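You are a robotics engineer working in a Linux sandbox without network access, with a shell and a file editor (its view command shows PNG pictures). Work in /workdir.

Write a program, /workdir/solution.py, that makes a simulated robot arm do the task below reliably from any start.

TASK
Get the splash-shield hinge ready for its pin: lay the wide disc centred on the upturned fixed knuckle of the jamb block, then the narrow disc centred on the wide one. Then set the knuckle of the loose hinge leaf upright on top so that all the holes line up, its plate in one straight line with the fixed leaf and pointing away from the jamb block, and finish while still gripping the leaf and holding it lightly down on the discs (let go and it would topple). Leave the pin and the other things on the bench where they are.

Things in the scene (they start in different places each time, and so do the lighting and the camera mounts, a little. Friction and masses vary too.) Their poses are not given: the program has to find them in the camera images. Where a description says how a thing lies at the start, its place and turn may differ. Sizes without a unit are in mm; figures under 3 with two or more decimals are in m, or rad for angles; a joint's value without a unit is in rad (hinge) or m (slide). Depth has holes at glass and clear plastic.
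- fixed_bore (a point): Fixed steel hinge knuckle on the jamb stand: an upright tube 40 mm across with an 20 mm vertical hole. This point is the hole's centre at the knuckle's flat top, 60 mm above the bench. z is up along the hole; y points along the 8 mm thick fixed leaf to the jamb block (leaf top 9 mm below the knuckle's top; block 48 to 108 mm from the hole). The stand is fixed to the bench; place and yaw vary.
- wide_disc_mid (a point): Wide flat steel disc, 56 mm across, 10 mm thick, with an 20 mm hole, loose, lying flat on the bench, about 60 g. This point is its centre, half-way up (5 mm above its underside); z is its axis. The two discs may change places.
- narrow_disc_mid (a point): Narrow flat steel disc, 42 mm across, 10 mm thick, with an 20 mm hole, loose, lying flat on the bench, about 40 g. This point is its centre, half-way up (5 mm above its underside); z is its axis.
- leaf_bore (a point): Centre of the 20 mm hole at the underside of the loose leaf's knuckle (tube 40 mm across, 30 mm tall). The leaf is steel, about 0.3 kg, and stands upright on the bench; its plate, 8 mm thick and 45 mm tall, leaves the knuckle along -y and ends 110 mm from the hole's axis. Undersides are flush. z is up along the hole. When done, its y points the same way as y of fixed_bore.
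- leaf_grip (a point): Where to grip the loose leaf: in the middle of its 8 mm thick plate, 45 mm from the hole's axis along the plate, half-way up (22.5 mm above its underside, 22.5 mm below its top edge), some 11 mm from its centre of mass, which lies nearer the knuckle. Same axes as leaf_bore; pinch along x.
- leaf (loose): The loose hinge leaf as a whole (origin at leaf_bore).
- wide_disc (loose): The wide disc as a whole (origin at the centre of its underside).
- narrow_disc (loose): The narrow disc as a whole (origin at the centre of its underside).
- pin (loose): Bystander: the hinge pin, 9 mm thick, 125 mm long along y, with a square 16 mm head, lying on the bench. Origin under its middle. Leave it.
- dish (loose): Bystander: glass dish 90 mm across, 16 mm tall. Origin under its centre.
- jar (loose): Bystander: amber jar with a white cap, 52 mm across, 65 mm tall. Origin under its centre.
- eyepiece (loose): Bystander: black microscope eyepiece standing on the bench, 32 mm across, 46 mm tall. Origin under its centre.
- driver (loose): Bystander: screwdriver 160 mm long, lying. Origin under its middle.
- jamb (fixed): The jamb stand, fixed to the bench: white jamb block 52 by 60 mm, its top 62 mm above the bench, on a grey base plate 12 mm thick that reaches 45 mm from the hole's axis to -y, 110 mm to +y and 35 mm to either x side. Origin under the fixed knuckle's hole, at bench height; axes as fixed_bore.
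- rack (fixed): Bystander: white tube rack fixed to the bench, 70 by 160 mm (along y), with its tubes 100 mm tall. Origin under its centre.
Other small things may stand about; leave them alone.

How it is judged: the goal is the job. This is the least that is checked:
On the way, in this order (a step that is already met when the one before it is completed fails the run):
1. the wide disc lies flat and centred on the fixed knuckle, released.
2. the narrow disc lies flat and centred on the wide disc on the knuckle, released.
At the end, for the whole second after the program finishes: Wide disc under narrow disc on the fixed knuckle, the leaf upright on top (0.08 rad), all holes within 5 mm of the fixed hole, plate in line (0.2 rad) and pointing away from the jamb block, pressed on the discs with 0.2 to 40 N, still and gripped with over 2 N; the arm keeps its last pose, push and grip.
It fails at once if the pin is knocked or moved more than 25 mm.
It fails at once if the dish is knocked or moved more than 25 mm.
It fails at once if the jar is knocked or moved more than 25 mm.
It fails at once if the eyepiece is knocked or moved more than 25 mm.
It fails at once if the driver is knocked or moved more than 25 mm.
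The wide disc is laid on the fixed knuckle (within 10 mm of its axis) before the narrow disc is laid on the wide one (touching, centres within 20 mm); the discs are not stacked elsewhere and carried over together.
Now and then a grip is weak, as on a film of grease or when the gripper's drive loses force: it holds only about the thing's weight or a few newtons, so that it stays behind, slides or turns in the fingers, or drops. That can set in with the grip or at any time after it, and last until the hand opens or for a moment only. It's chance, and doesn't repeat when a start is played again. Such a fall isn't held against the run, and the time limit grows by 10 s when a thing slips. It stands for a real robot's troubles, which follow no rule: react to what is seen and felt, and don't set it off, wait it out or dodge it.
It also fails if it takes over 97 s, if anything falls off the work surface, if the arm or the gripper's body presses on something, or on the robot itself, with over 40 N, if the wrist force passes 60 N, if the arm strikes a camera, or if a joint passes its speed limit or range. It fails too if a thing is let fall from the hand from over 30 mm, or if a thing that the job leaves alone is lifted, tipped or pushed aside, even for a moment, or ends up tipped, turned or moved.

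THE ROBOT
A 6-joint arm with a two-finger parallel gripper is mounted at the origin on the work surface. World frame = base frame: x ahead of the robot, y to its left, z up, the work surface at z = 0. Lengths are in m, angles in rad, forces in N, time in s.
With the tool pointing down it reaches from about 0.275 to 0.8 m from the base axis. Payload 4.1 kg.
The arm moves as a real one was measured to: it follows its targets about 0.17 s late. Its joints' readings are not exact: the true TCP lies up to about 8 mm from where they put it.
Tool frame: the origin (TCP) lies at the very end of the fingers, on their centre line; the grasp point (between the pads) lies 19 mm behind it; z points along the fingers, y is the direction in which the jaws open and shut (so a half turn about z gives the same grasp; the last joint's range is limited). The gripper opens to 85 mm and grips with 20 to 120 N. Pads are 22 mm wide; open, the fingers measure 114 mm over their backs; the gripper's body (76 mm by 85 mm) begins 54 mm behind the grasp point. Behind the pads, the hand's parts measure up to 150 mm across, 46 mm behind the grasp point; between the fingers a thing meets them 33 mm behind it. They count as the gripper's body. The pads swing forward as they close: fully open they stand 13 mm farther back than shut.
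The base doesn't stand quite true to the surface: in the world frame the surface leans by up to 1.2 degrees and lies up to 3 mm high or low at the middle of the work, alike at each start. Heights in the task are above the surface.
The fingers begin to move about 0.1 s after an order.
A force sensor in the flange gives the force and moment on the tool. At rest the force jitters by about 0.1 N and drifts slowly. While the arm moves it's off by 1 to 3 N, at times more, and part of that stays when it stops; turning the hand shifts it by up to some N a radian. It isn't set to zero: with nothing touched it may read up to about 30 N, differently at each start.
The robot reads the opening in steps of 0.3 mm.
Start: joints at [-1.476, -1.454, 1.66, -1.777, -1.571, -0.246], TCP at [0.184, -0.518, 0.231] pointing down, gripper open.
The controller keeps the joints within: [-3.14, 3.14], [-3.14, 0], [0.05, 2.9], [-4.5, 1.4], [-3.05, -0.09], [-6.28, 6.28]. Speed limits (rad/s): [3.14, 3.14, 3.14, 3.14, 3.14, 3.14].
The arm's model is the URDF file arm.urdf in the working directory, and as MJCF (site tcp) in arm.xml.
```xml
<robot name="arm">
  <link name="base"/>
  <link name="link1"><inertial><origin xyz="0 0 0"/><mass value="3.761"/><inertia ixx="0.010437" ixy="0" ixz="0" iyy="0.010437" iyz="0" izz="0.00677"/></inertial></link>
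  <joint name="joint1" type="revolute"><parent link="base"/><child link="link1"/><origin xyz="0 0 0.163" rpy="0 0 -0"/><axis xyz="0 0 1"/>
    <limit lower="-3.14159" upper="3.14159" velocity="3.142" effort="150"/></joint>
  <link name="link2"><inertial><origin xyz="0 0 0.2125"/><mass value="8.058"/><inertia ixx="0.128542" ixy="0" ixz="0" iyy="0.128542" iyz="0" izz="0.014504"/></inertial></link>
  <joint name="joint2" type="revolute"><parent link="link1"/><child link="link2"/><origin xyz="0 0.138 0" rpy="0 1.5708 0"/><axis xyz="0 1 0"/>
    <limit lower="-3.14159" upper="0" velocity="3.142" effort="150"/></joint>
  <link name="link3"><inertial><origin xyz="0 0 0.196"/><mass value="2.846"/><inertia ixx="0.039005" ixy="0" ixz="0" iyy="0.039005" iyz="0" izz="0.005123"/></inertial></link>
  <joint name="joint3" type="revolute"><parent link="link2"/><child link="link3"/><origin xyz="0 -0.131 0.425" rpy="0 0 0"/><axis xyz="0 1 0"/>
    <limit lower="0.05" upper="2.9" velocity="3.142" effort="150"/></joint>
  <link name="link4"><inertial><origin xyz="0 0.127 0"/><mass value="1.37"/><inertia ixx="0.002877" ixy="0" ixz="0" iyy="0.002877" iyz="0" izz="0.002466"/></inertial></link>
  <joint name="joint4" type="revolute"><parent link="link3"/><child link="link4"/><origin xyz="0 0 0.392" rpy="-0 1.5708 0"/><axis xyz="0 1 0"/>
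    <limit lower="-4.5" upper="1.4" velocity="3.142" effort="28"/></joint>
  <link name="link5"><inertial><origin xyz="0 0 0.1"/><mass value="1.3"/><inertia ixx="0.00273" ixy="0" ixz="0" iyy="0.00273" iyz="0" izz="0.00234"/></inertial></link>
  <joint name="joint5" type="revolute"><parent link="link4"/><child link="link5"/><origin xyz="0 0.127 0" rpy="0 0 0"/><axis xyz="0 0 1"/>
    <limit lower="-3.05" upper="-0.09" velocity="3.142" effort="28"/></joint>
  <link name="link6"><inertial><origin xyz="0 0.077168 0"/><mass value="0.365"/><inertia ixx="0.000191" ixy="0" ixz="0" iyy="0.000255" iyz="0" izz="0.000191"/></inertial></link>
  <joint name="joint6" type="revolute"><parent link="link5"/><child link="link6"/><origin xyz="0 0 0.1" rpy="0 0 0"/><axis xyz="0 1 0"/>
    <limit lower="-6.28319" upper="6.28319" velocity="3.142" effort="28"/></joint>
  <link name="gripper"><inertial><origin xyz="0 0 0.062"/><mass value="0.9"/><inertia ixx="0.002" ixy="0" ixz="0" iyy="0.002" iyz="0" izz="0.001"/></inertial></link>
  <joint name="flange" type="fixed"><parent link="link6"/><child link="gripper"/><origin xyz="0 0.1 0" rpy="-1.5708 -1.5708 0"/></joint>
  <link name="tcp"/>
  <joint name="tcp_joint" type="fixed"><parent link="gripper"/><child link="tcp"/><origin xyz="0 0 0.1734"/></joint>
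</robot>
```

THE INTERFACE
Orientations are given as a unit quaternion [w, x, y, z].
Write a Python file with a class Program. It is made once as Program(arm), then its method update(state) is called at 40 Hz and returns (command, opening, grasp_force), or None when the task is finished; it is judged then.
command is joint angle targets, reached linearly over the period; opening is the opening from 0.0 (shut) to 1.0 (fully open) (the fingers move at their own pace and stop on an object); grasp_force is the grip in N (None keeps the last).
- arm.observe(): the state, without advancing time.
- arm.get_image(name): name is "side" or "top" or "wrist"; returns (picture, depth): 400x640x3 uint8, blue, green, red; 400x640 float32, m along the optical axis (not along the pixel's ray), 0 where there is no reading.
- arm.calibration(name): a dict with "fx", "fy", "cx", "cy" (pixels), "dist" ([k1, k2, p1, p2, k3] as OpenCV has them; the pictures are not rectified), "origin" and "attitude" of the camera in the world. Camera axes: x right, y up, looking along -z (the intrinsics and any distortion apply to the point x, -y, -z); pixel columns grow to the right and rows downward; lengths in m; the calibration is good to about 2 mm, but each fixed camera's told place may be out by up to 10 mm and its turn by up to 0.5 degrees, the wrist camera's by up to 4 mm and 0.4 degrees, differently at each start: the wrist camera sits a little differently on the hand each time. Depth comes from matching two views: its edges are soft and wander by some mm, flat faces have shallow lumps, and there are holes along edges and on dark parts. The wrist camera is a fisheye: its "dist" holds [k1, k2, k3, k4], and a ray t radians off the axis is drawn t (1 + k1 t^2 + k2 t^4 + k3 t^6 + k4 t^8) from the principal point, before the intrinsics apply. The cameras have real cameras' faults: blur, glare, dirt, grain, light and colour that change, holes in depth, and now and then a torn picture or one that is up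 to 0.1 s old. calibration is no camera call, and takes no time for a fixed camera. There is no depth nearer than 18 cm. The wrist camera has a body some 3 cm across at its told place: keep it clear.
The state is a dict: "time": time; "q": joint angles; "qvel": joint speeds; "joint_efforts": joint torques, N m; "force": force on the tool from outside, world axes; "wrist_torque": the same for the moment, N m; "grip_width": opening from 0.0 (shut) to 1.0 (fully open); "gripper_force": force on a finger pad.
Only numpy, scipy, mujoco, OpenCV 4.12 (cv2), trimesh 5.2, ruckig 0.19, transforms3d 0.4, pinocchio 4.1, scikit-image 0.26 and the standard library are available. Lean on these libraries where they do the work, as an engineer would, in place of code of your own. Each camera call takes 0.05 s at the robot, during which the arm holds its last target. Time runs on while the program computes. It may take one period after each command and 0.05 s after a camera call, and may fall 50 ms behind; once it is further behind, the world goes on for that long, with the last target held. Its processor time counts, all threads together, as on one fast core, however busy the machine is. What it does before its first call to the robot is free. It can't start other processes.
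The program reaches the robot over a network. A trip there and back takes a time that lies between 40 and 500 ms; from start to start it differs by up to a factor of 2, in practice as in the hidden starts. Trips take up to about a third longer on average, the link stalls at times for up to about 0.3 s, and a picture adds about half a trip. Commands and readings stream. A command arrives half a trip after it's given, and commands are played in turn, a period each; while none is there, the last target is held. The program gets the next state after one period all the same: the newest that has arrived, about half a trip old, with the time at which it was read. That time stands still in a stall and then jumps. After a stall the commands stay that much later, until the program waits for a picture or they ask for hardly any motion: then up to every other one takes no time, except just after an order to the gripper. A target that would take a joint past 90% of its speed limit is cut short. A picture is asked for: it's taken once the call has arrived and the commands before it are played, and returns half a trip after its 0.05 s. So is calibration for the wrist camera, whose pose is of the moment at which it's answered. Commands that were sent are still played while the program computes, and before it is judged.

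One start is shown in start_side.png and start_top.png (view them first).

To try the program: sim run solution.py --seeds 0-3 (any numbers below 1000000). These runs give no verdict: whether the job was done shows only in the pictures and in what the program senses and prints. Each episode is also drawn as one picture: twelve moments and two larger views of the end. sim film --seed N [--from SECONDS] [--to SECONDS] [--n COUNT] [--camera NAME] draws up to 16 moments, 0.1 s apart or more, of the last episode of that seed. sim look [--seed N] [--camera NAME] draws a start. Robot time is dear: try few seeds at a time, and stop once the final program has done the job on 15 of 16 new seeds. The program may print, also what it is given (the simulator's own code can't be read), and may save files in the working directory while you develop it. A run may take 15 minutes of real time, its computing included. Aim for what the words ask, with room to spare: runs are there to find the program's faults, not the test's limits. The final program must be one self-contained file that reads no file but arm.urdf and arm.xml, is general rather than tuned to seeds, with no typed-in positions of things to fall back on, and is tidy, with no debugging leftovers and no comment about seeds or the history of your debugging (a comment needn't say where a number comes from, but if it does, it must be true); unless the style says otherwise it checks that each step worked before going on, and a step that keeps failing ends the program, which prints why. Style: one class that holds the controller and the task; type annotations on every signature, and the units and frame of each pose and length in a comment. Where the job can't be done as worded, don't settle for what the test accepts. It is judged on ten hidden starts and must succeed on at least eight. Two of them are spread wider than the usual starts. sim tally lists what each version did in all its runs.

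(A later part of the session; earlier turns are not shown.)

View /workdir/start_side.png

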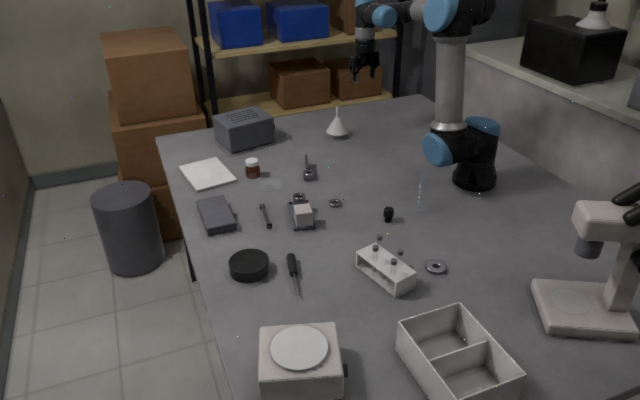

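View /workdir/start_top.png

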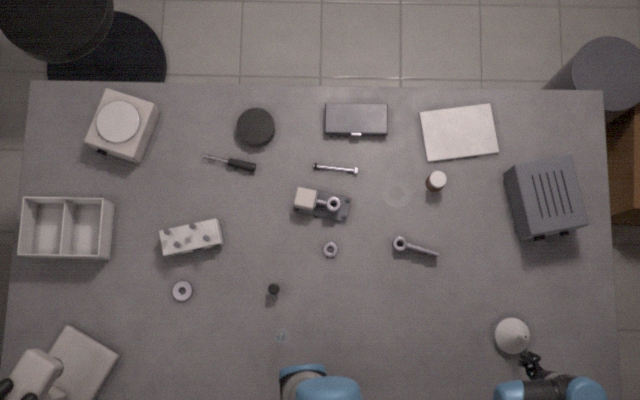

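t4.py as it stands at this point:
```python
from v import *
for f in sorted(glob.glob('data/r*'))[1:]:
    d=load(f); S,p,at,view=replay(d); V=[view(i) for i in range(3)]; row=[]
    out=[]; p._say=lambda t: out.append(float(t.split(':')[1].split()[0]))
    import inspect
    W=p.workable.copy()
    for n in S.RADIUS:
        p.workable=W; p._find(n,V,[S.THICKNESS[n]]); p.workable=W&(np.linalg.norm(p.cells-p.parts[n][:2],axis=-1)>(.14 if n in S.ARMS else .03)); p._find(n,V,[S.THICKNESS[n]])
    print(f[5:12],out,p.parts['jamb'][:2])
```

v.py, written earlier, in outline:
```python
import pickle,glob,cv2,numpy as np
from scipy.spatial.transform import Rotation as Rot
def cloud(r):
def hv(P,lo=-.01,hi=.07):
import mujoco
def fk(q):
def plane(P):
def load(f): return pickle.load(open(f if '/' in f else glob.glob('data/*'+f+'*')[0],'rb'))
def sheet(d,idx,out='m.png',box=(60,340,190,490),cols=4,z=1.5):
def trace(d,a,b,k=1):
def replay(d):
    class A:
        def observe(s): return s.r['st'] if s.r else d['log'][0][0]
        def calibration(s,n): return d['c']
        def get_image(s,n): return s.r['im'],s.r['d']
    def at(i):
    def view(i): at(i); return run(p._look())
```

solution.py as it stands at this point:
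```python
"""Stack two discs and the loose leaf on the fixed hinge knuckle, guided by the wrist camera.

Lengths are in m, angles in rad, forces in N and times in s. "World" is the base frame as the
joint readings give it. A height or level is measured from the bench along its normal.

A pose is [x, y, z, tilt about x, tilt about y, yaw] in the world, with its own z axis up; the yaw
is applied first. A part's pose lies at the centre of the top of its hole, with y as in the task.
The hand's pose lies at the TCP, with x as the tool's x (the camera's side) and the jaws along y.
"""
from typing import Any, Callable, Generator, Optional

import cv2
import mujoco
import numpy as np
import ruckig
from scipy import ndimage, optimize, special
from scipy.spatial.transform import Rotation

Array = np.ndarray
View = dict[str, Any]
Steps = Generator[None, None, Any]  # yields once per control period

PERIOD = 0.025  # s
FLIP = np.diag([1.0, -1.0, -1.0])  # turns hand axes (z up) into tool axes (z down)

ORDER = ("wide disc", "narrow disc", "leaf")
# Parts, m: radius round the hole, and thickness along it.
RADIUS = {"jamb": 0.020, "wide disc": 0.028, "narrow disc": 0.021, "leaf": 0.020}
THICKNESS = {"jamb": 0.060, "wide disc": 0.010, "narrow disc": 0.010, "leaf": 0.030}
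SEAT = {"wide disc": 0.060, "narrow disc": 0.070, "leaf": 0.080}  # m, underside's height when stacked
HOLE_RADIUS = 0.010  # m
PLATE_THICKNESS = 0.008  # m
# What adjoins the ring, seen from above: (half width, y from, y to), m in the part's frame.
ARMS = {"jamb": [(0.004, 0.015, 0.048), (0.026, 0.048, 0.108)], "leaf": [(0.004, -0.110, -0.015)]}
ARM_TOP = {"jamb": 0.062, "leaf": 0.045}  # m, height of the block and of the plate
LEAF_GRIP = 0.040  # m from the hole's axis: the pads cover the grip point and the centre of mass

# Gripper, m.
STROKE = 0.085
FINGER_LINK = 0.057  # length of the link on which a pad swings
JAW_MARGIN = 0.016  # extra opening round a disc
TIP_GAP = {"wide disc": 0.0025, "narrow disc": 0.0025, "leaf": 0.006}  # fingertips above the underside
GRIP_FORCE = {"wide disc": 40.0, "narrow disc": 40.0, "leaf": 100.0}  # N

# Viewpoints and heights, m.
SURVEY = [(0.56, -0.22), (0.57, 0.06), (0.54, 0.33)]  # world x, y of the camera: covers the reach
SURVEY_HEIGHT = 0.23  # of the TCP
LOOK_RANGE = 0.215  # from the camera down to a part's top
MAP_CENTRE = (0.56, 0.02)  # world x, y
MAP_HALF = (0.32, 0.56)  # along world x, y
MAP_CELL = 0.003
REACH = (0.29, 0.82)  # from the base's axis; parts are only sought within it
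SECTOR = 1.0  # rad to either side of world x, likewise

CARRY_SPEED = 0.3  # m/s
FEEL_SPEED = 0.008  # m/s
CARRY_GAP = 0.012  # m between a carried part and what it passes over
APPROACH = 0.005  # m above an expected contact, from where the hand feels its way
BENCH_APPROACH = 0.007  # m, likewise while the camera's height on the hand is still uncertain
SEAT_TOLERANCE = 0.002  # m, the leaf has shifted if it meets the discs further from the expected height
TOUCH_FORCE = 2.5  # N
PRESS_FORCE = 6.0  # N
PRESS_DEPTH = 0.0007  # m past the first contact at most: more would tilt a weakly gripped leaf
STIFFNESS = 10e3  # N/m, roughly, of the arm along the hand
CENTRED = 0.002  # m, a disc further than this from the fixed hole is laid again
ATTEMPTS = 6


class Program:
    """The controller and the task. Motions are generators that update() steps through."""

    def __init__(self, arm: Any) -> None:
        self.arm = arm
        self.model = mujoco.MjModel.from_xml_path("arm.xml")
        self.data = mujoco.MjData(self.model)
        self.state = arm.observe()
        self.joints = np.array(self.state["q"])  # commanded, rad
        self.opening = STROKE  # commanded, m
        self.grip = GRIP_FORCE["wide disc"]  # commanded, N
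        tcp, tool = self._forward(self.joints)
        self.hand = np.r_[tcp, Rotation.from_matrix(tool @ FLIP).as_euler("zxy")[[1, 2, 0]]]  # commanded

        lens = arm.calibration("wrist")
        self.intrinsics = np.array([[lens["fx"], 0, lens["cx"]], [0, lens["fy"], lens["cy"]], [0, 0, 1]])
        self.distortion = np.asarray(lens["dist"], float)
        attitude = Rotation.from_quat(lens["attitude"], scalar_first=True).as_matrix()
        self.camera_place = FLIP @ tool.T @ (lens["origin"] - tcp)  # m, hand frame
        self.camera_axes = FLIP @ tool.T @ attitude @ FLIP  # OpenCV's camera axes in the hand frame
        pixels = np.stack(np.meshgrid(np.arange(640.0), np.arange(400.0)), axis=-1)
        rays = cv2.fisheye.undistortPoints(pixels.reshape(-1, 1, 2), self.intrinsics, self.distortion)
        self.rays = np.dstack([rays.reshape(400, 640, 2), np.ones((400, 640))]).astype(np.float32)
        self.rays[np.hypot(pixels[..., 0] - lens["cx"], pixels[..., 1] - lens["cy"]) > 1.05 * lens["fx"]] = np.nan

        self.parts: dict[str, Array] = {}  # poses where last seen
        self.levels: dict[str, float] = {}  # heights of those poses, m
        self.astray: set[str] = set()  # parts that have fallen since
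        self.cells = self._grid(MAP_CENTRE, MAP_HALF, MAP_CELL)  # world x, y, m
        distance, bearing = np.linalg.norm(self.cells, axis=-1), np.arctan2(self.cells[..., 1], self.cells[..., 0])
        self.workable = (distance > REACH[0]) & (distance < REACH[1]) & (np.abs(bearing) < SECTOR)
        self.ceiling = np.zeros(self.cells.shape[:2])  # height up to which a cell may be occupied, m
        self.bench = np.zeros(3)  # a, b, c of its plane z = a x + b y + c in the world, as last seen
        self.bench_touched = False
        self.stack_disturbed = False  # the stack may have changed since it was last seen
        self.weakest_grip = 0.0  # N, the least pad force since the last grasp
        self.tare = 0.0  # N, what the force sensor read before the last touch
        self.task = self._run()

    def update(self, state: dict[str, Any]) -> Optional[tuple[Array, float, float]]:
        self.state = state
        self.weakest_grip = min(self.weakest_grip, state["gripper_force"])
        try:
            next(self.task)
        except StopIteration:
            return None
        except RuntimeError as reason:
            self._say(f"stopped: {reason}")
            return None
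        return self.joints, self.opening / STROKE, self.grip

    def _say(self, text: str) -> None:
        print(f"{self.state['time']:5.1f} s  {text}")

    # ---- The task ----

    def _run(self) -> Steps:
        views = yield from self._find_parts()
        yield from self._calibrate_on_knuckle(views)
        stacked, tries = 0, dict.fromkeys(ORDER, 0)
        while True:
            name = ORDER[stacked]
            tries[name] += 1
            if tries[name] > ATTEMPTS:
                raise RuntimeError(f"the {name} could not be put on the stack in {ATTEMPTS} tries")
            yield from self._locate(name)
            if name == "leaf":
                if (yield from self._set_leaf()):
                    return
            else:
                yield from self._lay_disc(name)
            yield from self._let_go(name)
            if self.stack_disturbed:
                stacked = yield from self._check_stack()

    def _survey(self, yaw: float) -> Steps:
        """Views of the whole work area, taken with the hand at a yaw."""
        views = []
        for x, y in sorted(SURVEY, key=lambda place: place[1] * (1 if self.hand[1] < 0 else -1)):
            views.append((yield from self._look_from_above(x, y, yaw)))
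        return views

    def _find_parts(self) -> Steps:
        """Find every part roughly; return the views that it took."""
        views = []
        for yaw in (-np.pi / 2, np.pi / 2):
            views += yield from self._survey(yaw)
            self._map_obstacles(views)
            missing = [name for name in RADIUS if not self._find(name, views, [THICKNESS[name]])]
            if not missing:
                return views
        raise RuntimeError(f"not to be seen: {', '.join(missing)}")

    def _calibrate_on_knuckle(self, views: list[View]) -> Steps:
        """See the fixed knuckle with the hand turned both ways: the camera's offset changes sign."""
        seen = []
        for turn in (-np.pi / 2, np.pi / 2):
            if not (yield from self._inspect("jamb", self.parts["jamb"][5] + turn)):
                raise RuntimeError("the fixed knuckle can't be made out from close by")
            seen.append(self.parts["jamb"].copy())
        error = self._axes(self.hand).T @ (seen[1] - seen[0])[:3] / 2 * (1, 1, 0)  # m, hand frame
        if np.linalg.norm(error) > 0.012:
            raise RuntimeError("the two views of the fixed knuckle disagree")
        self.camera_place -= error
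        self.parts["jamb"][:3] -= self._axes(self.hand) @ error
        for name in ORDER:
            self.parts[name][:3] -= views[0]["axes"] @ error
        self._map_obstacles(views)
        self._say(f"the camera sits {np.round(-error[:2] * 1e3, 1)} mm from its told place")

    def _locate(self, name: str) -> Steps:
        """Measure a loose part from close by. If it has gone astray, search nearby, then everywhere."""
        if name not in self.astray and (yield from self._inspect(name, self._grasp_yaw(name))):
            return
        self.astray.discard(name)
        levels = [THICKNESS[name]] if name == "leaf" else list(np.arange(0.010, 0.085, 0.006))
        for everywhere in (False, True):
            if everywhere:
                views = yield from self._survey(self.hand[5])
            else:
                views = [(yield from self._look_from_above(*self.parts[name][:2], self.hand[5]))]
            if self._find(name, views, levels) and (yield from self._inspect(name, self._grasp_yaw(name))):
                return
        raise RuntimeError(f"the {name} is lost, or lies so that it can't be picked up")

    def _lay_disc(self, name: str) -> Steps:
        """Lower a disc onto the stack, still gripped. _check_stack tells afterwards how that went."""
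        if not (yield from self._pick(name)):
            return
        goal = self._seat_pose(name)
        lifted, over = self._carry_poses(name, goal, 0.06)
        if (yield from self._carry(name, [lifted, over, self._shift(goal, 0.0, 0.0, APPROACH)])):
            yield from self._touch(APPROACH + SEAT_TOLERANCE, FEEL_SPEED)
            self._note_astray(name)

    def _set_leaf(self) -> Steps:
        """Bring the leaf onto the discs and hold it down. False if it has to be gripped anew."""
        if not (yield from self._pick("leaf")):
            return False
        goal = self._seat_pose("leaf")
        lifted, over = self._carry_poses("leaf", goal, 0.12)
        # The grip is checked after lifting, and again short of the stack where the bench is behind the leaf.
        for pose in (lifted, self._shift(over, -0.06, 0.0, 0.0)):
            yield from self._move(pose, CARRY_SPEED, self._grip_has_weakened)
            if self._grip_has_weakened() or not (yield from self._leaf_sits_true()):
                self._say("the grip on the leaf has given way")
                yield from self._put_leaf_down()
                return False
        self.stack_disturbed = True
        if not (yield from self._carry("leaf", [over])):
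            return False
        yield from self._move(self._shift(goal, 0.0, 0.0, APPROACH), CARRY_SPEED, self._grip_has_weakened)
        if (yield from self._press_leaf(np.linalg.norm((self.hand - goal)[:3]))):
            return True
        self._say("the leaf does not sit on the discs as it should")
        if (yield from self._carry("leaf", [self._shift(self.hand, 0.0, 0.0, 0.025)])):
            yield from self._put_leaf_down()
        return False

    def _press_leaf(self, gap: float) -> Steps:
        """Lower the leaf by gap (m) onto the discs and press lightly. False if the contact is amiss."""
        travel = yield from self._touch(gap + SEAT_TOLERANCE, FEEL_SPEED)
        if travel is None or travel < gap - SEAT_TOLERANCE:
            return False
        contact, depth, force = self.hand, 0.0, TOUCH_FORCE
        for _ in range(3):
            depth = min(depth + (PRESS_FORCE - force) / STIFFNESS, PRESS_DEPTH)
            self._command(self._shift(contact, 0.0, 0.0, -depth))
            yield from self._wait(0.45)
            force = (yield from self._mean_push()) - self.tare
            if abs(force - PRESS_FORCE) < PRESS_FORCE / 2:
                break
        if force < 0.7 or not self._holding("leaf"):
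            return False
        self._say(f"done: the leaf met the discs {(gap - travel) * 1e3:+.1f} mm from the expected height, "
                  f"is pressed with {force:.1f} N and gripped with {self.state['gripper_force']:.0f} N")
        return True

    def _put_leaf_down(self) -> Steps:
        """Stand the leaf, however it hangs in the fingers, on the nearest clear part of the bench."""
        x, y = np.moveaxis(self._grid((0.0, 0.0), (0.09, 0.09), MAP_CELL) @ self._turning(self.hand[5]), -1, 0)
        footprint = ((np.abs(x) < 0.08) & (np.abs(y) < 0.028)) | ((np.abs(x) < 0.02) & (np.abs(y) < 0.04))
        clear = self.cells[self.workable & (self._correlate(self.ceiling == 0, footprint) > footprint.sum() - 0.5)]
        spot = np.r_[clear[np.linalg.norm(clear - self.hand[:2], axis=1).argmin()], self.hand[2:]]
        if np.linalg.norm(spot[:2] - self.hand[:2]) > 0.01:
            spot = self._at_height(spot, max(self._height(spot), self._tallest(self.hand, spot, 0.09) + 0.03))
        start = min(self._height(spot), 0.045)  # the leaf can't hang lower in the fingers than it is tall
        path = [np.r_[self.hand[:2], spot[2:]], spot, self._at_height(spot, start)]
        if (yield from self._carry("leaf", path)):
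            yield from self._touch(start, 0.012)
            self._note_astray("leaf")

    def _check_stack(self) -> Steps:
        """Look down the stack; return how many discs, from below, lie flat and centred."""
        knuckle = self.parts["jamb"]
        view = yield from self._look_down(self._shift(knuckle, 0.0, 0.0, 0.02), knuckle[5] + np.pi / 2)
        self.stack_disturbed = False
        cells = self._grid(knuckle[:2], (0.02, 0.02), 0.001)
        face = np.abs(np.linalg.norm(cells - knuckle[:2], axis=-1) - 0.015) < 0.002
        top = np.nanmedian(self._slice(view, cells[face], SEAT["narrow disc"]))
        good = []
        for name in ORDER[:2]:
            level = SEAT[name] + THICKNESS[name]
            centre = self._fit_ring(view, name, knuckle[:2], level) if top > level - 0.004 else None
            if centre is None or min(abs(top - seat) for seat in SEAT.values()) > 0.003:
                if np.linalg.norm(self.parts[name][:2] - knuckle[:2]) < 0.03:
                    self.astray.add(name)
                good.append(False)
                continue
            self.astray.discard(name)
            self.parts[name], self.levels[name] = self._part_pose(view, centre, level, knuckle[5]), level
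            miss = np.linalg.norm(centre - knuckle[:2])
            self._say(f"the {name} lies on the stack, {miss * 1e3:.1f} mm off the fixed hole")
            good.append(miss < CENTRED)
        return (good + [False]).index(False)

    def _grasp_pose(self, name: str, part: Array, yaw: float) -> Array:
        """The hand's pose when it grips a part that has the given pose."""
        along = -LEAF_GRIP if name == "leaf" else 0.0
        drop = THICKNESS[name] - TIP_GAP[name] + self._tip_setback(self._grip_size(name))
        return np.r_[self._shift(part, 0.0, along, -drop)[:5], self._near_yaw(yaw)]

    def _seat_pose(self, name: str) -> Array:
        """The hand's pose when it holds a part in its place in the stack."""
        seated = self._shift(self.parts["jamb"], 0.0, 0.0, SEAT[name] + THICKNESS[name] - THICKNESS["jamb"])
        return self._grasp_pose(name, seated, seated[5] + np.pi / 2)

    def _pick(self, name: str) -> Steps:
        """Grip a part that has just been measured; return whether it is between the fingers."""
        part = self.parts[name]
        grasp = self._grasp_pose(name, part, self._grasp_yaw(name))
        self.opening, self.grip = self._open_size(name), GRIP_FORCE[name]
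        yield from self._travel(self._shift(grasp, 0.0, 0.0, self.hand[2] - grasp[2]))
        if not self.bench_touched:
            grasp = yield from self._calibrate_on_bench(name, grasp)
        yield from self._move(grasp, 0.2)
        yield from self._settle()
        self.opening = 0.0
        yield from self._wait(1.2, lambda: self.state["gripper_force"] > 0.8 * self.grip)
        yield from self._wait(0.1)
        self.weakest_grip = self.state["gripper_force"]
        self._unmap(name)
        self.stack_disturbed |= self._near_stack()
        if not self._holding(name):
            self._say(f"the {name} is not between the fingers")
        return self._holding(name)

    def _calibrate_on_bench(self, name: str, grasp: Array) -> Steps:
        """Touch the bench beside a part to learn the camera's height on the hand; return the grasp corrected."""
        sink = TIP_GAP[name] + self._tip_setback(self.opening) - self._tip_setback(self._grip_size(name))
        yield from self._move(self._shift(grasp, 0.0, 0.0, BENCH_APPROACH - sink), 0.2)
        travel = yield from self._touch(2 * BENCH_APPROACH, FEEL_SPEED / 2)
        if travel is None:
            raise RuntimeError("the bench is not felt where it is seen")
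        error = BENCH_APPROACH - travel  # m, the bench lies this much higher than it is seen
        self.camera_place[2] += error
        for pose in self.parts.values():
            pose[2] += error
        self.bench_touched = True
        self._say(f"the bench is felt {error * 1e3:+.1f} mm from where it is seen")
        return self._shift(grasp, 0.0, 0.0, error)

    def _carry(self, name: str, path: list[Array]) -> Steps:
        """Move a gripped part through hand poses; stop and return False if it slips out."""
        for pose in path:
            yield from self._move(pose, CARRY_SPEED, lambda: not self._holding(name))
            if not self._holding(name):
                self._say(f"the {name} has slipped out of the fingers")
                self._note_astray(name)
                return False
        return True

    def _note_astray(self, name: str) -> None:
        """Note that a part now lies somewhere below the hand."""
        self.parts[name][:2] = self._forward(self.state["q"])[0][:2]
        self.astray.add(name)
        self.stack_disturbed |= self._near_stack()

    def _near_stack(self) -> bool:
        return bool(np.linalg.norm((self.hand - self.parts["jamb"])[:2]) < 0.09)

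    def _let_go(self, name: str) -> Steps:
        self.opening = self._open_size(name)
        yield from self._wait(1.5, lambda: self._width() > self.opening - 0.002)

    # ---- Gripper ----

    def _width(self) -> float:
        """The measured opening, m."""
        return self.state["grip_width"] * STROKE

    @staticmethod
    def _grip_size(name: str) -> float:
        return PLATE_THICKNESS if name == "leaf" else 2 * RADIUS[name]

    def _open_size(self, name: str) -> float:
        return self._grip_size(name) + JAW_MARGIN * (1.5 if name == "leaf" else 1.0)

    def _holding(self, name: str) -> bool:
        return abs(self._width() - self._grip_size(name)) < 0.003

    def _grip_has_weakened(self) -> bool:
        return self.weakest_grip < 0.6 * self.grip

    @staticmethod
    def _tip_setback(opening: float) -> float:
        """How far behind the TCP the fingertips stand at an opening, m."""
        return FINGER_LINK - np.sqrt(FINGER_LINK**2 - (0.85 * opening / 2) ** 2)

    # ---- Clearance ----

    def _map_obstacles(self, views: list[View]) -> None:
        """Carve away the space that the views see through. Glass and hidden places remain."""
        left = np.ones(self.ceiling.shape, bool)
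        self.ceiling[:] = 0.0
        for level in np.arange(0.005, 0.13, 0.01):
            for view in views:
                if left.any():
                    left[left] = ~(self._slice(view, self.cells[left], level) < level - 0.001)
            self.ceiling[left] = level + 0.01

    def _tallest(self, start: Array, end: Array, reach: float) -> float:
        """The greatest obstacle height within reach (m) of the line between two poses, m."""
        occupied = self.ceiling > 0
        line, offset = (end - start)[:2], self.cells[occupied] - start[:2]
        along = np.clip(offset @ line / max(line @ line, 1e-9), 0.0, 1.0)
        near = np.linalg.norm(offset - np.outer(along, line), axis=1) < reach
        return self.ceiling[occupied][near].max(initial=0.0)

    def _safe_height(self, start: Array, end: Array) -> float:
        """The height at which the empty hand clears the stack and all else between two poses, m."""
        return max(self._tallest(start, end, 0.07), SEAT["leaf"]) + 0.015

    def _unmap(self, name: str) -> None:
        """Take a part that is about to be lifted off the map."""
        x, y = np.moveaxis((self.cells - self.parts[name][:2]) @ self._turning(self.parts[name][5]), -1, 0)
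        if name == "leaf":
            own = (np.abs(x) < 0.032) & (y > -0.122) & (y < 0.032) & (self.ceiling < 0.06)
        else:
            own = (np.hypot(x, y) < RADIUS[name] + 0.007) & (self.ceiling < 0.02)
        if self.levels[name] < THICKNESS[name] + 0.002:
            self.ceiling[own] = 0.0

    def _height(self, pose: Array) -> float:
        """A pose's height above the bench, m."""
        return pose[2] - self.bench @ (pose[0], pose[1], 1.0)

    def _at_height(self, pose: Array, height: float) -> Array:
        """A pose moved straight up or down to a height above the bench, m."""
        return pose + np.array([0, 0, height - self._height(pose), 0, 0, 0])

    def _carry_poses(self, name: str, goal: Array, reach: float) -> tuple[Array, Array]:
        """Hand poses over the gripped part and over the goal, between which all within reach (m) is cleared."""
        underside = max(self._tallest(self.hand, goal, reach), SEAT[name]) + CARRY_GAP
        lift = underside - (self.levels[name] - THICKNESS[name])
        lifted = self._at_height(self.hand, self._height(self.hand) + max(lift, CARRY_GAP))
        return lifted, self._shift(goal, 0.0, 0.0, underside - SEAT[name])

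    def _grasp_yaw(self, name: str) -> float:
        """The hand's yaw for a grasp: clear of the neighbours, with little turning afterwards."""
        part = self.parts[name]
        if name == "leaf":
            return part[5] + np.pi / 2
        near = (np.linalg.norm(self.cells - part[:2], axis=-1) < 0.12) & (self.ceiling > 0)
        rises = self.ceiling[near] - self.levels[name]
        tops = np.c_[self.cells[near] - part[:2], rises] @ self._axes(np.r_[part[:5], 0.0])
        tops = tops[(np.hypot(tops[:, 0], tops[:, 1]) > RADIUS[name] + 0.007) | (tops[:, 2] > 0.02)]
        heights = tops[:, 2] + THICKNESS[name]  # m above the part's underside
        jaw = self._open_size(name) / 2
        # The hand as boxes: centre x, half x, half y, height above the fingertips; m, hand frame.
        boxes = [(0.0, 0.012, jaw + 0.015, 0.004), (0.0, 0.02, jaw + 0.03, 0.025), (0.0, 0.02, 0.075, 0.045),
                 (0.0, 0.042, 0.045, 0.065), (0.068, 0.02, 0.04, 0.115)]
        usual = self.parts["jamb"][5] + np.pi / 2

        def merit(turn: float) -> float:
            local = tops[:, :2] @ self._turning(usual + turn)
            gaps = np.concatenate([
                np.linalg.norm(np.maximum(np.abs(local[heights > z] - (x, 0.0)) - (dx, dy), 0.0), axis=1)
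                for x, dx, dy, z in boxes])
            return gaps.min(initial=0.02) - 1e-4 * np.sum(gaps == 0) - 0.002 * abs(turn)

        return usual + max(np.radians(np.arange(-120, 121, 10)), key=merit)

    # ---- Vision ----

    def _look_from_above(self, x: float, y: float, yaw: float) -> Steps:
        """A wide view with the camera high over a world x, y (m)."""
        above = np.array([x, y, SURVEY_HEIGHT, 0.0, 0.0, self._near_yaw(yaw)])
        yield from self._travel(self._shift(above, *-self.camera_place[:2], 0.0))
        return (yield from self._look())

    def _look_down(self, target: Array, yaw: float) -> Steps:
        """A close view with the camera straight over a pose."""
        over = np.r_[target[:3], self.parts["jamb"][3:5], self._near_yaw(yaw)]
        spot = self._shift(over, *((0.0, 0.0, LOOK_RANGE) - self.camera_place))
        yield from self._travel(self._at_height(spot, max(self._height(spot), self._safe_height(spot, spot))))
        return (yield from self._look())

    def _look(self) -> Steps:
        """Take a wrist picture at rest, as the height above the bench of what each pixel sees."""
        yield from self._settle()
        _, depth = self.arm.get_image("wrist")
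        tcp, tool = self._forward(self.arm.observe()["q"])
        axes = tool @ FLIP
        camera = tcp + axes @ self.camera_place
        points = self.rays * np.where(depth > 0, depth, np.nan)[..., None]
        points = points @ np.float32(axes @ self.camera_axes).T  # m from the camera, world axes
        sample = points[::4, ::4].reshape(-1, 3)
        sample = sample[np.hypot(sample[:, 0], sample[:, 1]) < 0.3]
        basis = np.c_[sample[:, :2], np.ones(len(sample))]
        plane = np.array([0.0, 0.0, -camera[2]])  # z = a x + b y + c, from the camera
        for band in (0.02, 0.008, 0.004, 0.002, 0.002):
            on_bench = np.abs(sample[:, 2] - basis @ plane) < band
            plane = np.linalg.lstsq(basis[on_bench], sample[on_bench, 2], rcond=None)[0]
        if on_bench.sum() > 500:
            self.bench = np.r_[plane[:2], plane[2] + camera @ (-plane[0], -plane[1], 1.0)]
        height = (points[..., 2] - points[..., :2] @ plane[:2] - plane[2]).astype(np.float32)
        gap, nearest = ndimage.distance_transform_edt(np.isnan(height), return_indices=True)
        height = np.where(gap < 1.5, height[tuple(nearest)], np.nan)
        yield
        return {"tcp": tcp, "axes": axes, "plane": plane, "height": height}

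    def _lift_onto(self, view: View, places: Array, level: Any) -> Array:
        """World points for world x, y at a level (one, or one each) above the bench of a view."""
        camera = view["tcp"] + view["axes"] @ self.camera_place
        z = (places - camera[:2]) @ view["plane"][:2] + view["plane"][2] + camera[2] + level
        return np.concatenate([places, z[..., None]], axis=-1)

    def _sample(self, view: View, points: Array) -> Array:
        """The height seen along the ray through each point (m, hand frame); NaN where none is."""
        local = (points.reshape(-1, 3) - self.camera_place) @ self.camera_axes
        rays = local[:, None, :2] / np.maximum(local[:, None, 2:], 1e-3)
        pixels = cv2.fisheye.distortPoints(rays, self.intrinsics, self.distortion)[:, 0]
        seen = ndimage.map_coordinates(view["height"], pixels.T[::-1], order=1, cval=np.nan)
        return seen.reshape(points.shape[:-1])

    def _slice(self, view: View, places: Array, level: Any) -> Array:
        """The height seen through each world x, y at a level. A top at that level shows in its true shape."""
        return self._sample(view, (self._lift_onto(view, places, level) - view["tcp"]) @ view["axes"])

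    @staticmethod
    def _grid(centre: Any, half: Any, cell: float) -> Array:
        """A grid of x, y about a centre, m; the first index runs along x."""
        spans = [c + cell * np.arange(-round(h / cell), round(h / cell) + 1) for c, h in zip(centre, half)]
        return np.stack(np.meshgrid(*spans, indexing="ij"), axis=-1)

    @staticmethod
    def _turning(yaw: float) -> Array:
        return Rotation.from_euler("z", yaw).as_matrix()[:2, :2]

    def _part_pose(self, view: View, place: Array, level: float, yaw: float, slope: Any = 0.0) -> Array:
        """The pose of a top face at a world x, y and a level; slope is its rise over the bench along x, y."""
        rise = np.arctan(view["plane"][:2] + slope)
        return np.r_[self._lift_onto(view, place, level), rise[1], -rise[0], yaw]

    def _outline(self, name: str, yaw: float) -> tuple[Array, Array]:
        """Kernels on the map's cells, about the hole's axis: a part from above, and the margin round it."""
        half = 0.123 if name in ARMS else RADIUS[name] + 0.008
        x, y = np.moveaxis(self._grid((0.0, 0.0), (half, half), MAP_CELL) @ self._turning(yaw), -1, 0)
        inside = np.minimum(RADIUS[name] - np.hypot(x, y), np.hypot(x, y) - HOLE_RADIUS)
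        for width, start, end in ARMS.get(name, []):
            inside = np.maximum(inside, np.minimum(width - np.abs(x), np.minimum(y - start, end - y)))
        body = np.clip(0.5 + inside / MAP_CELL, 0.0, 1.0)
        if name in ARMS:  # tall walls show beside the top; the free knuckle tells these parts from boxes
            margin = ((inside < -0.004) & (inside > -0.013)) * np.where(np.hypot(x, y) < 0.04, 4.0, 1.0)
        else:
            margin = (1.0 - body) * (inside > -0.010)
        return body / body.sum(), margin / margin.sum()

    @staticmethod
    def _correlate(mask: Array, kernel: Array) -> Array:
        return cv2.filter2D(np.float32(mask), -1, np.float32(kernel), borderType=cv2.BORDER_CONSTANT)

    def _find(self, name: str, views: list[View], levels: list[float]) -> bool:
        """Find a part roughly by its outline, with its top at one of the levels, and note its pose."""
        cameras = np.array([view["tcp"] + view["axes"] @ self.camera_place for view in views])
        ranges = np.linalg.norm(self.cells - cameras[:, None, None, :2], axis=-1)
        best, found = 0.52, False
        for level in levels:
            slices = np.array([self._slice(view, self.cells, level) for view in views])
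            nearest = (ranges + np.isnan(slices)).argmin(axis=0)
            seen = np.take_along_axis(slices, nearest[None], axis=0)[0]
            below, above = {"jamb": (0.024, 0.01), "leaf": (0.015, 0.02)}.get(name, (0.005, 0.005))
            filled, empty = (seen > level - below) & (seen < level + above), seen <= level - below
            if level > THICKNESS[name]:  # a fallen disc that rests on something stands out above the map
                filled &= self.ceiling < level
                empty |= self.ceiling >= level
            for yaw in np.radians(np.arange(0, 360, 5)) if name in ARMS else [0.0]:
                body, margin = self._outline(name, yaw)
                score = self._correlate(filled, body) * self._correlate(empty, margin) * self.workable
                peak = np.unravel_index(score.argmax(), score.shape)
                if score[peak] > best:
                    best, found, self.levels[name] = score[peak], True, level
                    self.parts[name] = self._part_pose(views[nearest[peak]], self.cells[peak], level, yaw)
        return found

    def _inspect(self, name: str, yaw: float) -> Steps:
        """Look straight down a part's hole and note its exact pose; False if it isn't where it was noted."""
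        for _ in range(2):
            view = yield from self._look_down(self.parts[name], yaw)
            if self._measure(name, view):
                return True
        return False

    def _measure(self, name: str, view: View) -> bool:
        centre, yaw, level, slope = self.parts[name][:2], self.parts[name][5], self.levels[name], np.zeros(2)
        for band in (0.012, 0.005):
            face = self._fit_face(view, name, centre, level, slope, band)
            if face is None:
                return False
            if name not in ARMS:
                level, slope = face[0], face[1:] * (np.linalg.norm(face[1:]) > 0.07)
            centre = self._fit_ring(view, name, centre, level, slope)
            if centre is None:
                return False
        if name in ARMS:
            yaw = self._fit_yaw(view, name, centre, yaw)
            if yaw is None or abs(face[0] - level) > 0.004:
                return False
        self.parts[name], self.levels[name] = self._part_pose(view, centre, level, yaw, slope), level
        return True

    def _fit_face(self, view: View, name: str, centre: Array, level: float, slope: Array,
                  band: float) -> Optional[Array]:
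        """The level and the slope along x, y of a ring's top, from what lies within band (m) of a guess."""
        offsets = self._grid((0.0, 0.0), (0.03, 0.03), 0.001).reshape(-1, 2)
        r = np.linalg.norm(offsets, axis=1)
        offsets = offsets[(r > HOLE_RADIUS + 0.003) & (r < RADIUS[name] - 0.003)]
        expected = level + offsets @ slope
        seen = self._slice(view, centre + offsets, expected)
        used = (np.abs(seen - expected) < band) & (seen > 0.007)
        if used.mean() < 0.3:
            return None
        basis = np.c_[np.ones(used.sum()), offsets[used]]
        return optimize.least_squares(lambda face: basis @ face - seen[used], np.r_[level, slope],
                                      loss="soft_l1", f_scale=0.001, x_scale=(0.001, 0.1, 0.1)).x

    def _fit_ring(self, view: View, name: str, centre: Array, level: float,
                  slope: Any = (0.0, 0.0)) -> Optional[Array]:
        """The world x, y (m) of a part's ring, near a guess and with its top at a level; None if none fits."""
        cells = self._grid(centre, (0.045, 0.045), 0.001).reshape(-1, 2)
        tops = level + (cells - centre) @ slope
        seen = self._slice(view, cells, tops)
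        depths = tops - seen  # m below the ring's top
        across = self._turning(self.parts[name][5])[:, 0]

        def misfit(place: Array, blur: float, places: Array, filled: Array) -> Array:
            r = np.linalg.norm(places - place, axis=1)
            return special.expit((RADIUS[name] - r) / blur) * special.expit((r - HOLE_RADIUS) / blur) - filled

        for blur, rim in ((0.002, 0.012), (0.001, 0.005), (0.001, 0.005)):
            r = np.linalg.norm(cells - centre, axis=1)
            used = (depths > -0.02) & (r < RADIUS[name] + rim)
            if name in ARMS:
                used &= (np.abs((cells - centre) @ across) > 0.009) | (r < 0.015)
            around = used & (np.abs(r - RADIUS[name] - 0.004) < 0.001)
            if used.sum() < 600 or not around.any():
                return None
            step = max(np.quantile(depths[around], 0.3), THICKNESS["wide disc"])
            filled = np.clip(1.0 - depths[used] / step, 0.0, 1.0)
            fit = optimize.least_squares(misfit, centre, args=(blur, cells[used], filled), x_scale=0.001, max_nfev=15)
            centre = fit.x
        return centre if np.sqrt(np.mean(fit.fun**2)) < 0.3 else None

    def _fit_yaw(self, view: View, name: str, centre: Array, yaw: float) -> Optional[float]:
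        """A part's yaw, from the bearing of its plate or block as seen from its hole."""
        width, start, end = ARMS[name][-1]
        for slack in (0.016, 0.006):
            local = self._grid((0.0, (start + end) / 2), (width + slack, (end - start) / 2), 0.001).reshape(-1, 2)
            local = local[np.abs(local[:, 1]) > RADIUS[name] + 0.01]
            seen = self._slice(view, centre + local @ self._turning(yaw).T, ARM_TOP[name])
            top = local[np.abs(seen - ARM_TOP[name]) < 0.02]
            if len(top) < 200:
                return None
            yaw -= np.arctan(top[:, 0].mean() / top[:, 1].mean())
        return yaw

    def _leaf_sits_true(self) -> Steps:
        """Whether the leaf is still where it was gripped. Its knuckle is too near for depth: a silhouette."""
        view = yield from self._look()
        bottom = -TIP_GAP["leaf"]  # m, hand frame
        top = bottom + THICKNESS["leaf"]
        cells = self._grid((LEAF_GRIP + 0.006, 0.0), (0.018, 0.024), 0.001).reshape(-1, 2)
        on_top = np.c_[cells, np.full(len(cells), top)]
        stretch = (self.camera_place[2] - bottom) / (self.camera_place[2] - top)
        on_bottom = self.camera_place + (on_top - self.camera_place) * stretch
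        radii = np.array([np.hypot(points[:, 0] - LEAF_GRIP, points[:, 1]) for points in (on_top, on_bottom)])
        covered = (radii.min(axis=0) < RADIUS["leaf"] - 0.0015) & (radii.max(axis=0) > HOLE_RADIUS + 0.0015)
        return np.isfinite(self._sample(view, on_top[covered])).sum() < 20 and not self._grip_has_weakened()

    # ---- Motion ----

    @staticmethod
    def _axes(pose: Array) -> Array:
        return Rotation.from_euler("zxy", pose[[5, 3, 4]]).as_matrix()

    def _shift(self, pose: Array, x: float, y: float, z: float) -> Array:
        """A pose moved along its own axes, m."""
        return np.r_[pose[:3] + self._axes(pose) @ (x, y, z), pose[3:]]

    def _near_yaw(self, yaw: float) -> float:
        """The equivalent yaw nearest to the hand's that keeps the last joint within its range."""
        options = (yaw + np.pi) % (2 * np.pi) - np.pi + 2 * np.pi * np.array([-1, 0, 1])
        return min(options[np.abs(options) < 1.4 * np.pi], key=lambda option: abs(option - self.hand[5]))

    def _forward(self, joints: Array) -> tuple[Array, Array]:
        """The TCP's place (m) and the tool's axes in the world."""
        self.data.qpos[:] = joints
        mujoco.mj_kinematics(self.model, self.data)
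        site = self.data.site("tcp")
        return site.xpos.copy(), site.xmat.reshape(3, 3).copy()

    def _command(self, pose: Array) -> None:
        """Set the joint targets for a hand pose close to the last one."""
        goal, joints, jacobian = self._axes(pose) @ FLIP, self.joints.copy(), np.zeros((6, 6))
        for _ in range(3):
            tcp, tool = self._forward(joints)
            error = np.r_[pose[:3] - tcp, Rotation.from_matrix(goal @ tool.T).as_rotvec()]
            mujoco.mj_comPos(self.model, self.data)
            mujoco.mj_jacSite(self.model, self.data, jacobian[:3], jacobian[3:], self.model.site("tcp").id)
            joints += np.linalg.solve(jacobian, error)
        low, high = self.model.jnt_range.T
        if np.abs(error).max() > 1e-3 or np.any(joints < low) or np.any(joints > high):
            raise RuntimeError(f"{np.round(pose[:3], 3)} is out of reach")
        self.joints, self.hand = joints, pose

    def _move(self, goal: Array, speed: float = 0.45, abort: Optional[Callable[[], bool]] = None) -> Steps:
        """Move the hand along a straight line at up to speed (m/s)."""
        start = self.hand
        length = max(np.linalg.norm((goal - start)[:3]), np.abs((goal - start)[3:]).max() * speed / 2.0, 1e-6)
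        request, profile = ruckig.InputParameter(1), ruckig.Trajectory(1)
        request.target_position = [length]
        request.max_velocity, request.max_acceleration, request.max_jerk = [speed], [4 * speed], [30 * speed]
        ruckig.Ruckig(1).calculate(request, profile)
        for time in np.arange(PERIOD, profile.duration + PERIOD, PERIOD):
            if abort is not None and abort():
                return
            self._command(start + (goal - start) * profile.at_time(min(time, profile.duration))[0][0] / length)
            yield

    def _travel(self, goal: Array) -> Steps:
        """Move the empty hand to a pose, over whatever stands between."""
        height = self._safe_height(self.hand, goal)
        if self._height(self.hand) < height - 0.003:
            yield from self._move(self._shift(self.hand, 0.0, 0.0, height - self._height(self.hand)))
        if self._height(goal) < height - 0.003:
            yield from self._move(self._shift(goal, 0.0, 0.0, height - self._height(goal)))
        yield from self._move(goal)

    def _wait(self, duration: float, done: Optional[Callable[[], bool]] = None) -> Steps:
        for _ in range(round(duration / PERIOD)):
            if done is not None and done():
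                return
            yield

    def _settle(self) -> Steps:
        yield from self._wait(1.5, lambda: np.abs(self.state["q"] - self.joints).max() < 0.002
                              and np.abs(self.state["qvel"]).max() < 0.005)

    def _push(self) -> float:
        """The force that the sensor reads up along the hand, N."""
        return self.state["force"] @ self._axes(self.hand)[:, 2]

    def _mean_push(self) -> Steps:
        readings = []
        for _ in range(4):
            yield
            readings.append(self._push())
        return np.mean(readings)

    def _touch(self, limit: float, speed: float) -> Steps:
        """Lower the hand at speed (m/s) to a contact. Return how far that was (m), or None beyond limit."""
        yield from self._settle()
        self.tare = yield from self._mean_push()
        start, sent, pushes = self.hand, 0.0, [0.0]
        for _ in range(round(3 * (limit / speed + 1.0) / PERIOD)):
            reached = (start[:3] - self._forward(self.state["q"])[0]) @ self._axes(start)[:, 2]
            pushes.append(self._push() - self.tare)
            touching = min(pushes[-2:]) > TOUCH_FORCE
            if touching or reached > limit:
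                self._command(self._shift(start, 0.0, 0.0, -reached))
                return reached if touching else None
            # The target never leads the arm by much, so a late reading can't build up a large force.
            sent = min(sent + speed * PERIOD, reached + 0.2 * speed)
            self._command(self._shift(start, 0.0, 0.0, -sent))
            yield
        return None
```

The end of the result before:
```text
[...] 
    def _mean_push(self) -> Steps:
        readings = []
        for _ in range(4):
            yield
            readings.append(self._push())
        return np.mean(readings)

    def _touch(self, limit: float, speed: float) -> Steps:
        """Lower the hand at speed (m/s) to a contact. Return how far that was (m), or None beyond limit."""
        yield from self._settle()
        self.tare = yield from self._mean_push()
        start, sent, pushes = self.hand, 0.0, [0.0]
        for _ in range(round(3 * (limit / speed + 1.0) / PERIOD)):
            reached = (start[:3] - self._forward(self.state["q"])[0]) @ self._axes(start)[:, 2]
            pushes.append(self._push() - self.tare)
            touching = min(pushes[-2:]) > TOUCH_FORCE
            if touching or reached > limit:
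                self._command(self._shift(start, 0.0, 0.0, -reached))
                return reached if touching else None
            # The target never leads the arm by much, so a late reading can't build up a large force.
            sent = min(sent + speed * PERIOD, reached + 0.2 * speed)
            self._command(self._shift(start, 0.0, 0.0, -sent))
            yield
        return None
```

```bash
cd /workdir; python3 - <<'E'
s=open('solution.py').read()
def rep(a,b):
    global s
    assert s.count(a)==1,(a,s.count(a)); s=s.replace(a,b)
rep('''            below, above = {"jamb": (0.024, 0.01), "leaf": (0.015, 0.02)}.get(name, (0.005, 0.005))
            filled, empty = (seen > level - below) & (seen < level + above), seen <= level - below
''','''            filled, empty = (seen > level - below) & (seen < level + above), seen <= level - clear
''')
rep('''        best, found = 0.52, False
''','''        # m from the level: the band that counts as the part, and how much lower its surroundings lie.
        below, above, clear = {"jamb": (0.007, 0.01, 0.024), "leaf": (0.015, 0.02, 0.015)}.get(name, (0.005,) * 3)
        best, found = 0.52, False
''')
rep('''        return abs(self._width() - self._grip_size(name)) < 0.003''','''        """Whether the opening fits the part. It reads a little low under load, as the fingers give."""
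        return -0.0055 < self._width() - self._grip_size(name) < 0.003''')
rep('''        if np.linalg.norm(spot[:2] - self.hand[:2]) > 0.01:
''','''        if np.linalg.norm(spot[:2] - self.hand[:2]) < 0.008:
            spot = self.hand
        else:
''')
rep('FINGER_LINK = 0.057  # length of the link on which a pad swings','FINGER_LINK = 0.057  # radius of the arc on which a pad is taken to swing')
rep('''    def _measure(self, name: str, view: View) -> bool:
''','''    def _measure(self, name: str, view: View) -> bool:
        """Refine a part's noted pose in a close view. A fallen disc may be raised or lean."""
''')
rep('''    def _grip_size(name: str) -> float:
''','''    def _grip_size(name: str) -> float:
        """A part's size between the pads, m."""
''')
rep('''    def _open_size(self, name: str) -> float:
''','''    def _open_size(self, name: str) -> float:
        """The opening with which a part is approached and released, m."""
''')
rep('''    def _shift(self, pose''','''    def _shift(self, pose''')
rep('''    def _axes(pose: Array) -> Array:
''','''    def _axes(pose: Array) -> Array:
        """A pose's axes in the world, as columns."""
''')
rep('View = dict[str, Any]\n','''# A wrist picture: "tcp" (m) and the hand's "axes" in the world, the bench's "plane" from the camera,
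# and each pixel's "height" above the bench (m).
View = dict[str, Any]
''')
rep('# parts that have fallen since','# parts that have left the fingers and not been seen since')
open('solution.py','w').write(s)
E
cp solution.py keep.py; sed -i 's/best, found = 0.52/best, found = 0.0/; s/^        return found/        self._say(f"{name}: {best:.2f} x"); return found/' solution.py; OMP_NUM_THREADS=1 python3 t4.py | cut -c1-22; cp keep.py solution.py
python3 -c "
from v import *
W=np.array([(st['grip_width']*85,st['gripper_force']) for f in glob.glob('data/r*') for st,h,o in load(f)['log'] if o==0 and st['gripper_force']>30])
for a,b in((0,15),(30,46),(46,70)): w=W[(W[:,0]>a)&(W[:,0]<b),0]; print(w.min(),w.max())"
sed -n 278,420p solution.py; awk 'length>120' solution.py
```

```text
r216595 [0.79, 0.66, 0
r216598 [0.82, 0.65, 0
r216646 [0.77, 0.64, 0
r216697 [0.73, 0.63, 0
r216752 [0.79, 0.67, 0
r216771 [0.78, 0.63, 0
r217148 [0.8, 0.67, 0.
r217164 [0.76, 0.61, 0
r217334 [0.83, 0.66, 0
r217531 [0.82, 0.66, 0
r217537 [0.73, 0.65, 0
r217544 [0.8, 0.64, 0.
r217586 [0.79, 0.62, 0
r217641 [0.74, 0.64, 0
r217696 [0.85, 0.66, 0
r217709 [0.74, 0.63, 0
r217712 [0.8, 0.68, 0.
6.135128805620609 7.468852459016393
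39.21147540983606 40.011709601873534
53.082201405152226 54.41592505854801
                if np.linalg.norm(self.parts[name][:2] - knuckle[:2]) < 0.03:
                    self.astray.add(name)
                good.append(False)
                continue
            self.astray.discard(name)
            self.parts[name], self.levels[name] = self._part_pose(view, centre, level, knuckle[5]), level
            miss = np.linalg.norm(centre - knuckle[:2])
            self._say(f"the {name} lies on the stack, {miss * 1e3:.1f} mm off the fixed hole")
            good.append(miss < CENTRED)
        return (good + [False]).index(False)

    def _grasp_pose(self, name: str, part: Array, yaw: float) -> Array:
        """The hand's pose when it grips a part that has the given pose."""
        along = -LEAF_GRIP if name == "leaf" else 0.0
        drop = THICKNESS[name] - TIP_GAP[name] + self._tip_setback(self._grip_size(name))
        return np.r_[self._shift(part, 0.0, along, -drop)[:5], self._near_yaw(yaw)]

    def _seat_pose(self, name: str) -> Array:
        """The hand's pose when it holds a part in its place in the stack."""
        seated = self._shift(self.parts["jamb"], 0.0, 0.0, SEAT[name] + THICKNESS[name] - THICKNESS["jamb"])
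        return self._grasp_pose(name, seated, seated[5] + np.pi / 2)

    def _pick(self, name: str) -> Steps:
        """Grip a part that has just been measured; return whether it is between the fingers."""
        part = self.parts[name]
        grasp = self._grasp_pose(name, part, self._grasp_yaw(name))
        self.opening, self.grip = self._open_size(name), GRIP_FORCE[name]
        yield from self._travel(self._shift(grasp, 0.0, 0.0, self.hand[2] - grasp[2]))
        if not self.bench_touched:
            grasp = yield from self._calibrate_on_bench(name, grasp)
        yield from self._move(grasp, 0.2)
        yield from self._settle()
        self.opening = 0.0
        yield from self._wait(1.2, lambda: self.state["gripper_force"] > 0.8 * self.grip)
        yield from self._wait(0.1)
        self.weakest_grip = self.state["gripper_force"]
        self._unmap(name)
        self.stack_disturbed |= self._near_stack()
        if not self._holding(name):
            self._say(f"the {name} is not between the fingers")
        return self._holding(name)

    def _calibrate_on_bench(self, name: str, grasp: Array) -> Steps:
        """Touch the bench beside a part to learn the camera's height on the hand; return the grasp corrected."""
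        sink = TIP_GAP[name] + self._tip_setback(self.opening) - self._tip_setback(self._grip_size(name))
        yield from self._move(self._shift(grasp, 0.0, 0.0, BENCH_APPROACH - sink), 0.2)
        travel = yield from self._touch(2 * BENCH_APPROACH, FEEL_SPEED / 2)
        if travel is None:
            raise RuntimeError("the bench is not felt where it is seen")
        error = BENCH_APPROACH - travel  # m, the bench lies this much higher than it is seen
        self.camera_place[2] += error
        for pose in self.parts.values():
            pose[2] += error
        self.bench_touched = True
        self._say(f"the bench is felt {error * 1e3:+.1f} mm from where it is seen")
        return self._shift(grasp, 0.0, 0.0, error)

    def _carry(self, name: str, path: list[Array]) -> Steps:
        """Move a gripped part through hand poses; stop and return False if it slips out."""
        for pose in path:
            yield from self._move(pose, CARRY_SPEED, lambda: not self._holding(name))
            if not self._holding(name):
                self._say(f"the {name} has slipped out of the fingers")
                self._note_astray(name)
                return False
        return True

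    def _note_astray(self, name: str) -> None:
        """Note that a part now lies somewhere below the hand."""
        self.parts[name][:2] = self._forward(self.state["q"])[0][:2]
        self.astray.add(name)
        self.stack_disturbed |= self._near_stack()

    def _near_stack(self) -> bool:
        return bool(np.linalg.norm((self.hand - self.parts["jamb"])[:2]) < 0.09)

    def _let_go(self, name: str) -> Steps:
        self.opening = self._open_size(name)
        yield from self._wait(1.5, lambda: self._width() > self.opening - 0.002)

    # ---- Gripper ----

    def _width(self) -> float:
        """The measured opening, m."""
        return self.state["grip_width"] * STROKE

    @staticmethod
    def _grip_size(name: str) -> float:
        """A part's size between the pads, m."""
        return PLATE_THICKNESS if name == "leaf" else 2 * RADIUS[name]

    def _open_size(self, name: str) -> float:
        """The opening with which a part is approached and released, m."""
        return self._grip_size(name) + JAW_MARGIN * (1.5 if name == "leaf" else 1.0)

    def _holding(self, name: str) -> bool:
        """Whether the opening fits the part. It reads a little low under load, as the fingers give."""
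        return -0.0055 < self._width() - self._grip_size(name) < 0.003

    def _grip_has_weakened(self) -> bool:
        return self.weakest_grip < 0.6 * self.grip

    @staticmethod
    def _tip_setback(opening: float) -> float:
        """How far behind the TCP the fingertips stand at an opening, m."""
        return FINGER_LINK - np.sqrt(FINGER_LINK**2 - (0.85 * opening / 2) ** 2)

    # ---- Clearance ----

    def _map_obstacles(self, views: list[View]) -> None:
        """Carve away the space that the views see through. Glass and hidden places remain."""
        left = np.ones(self.ceiling.shape, bool)
        self.ceiling[:] = 0.0
        for level in np.arange(0.005, 0.13, 0.01):
            for view in views:
                if left.any():
                    left[left] = ~(self._slice(view, self.cells[left], level) < level - 0.001)
            self.ceiling[left] = level + 0.01

    def _tallest(self, start: Array, end: Array, reach: float) -> float:
        """The greatest obstacle height within reach (m) of the line between two poses, m."""
        occupied = self.ceiling > 0
        line, offset = (end - start)[:2], self.cells[occupied] - start[:2]
        along = np.clip(offset @ line / max(line @ line, 1e-9), 0.0, 1.0)
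        near = np.linalg.norm(offset - np.outer(along, line), axis=1) < reach
        return self.ceiling[occupied][near].max(initial=0.0)

    def _safe_height(self, start: Array, end: Array) -> float:
        """The height at which the empty hand clears the stack and all else between two poses, m."""
        return max(self._tallest(start, end, 0.07), SEAT["leaf"]) + 0.015

    def _unmap(self, name: str) -> None:
        """Take a part that is about to be lifted off the map."""
        x, y = np.moveaxis((self.cells - self.parts[name][:2]) @ self._turning(self.parts[name][5]), -1, 0)
        if name == "leaf":
            own = (np.abs(x) < 0.032) & (y > -0.122) & (y < 0.032) & (self.ceiling < 0.06)
        else:
            own = (np.hypot(x, y) < RADIUS[name] + 0.007) & (self.ceiling < 0.02)
        if self.levels[name] < THICKNESS[name] + 0.002:
            self.ceiling[own] = 0.0

    def _height(self, pose: Array) -> float:
        """A pose's height above the bench, m."""
```

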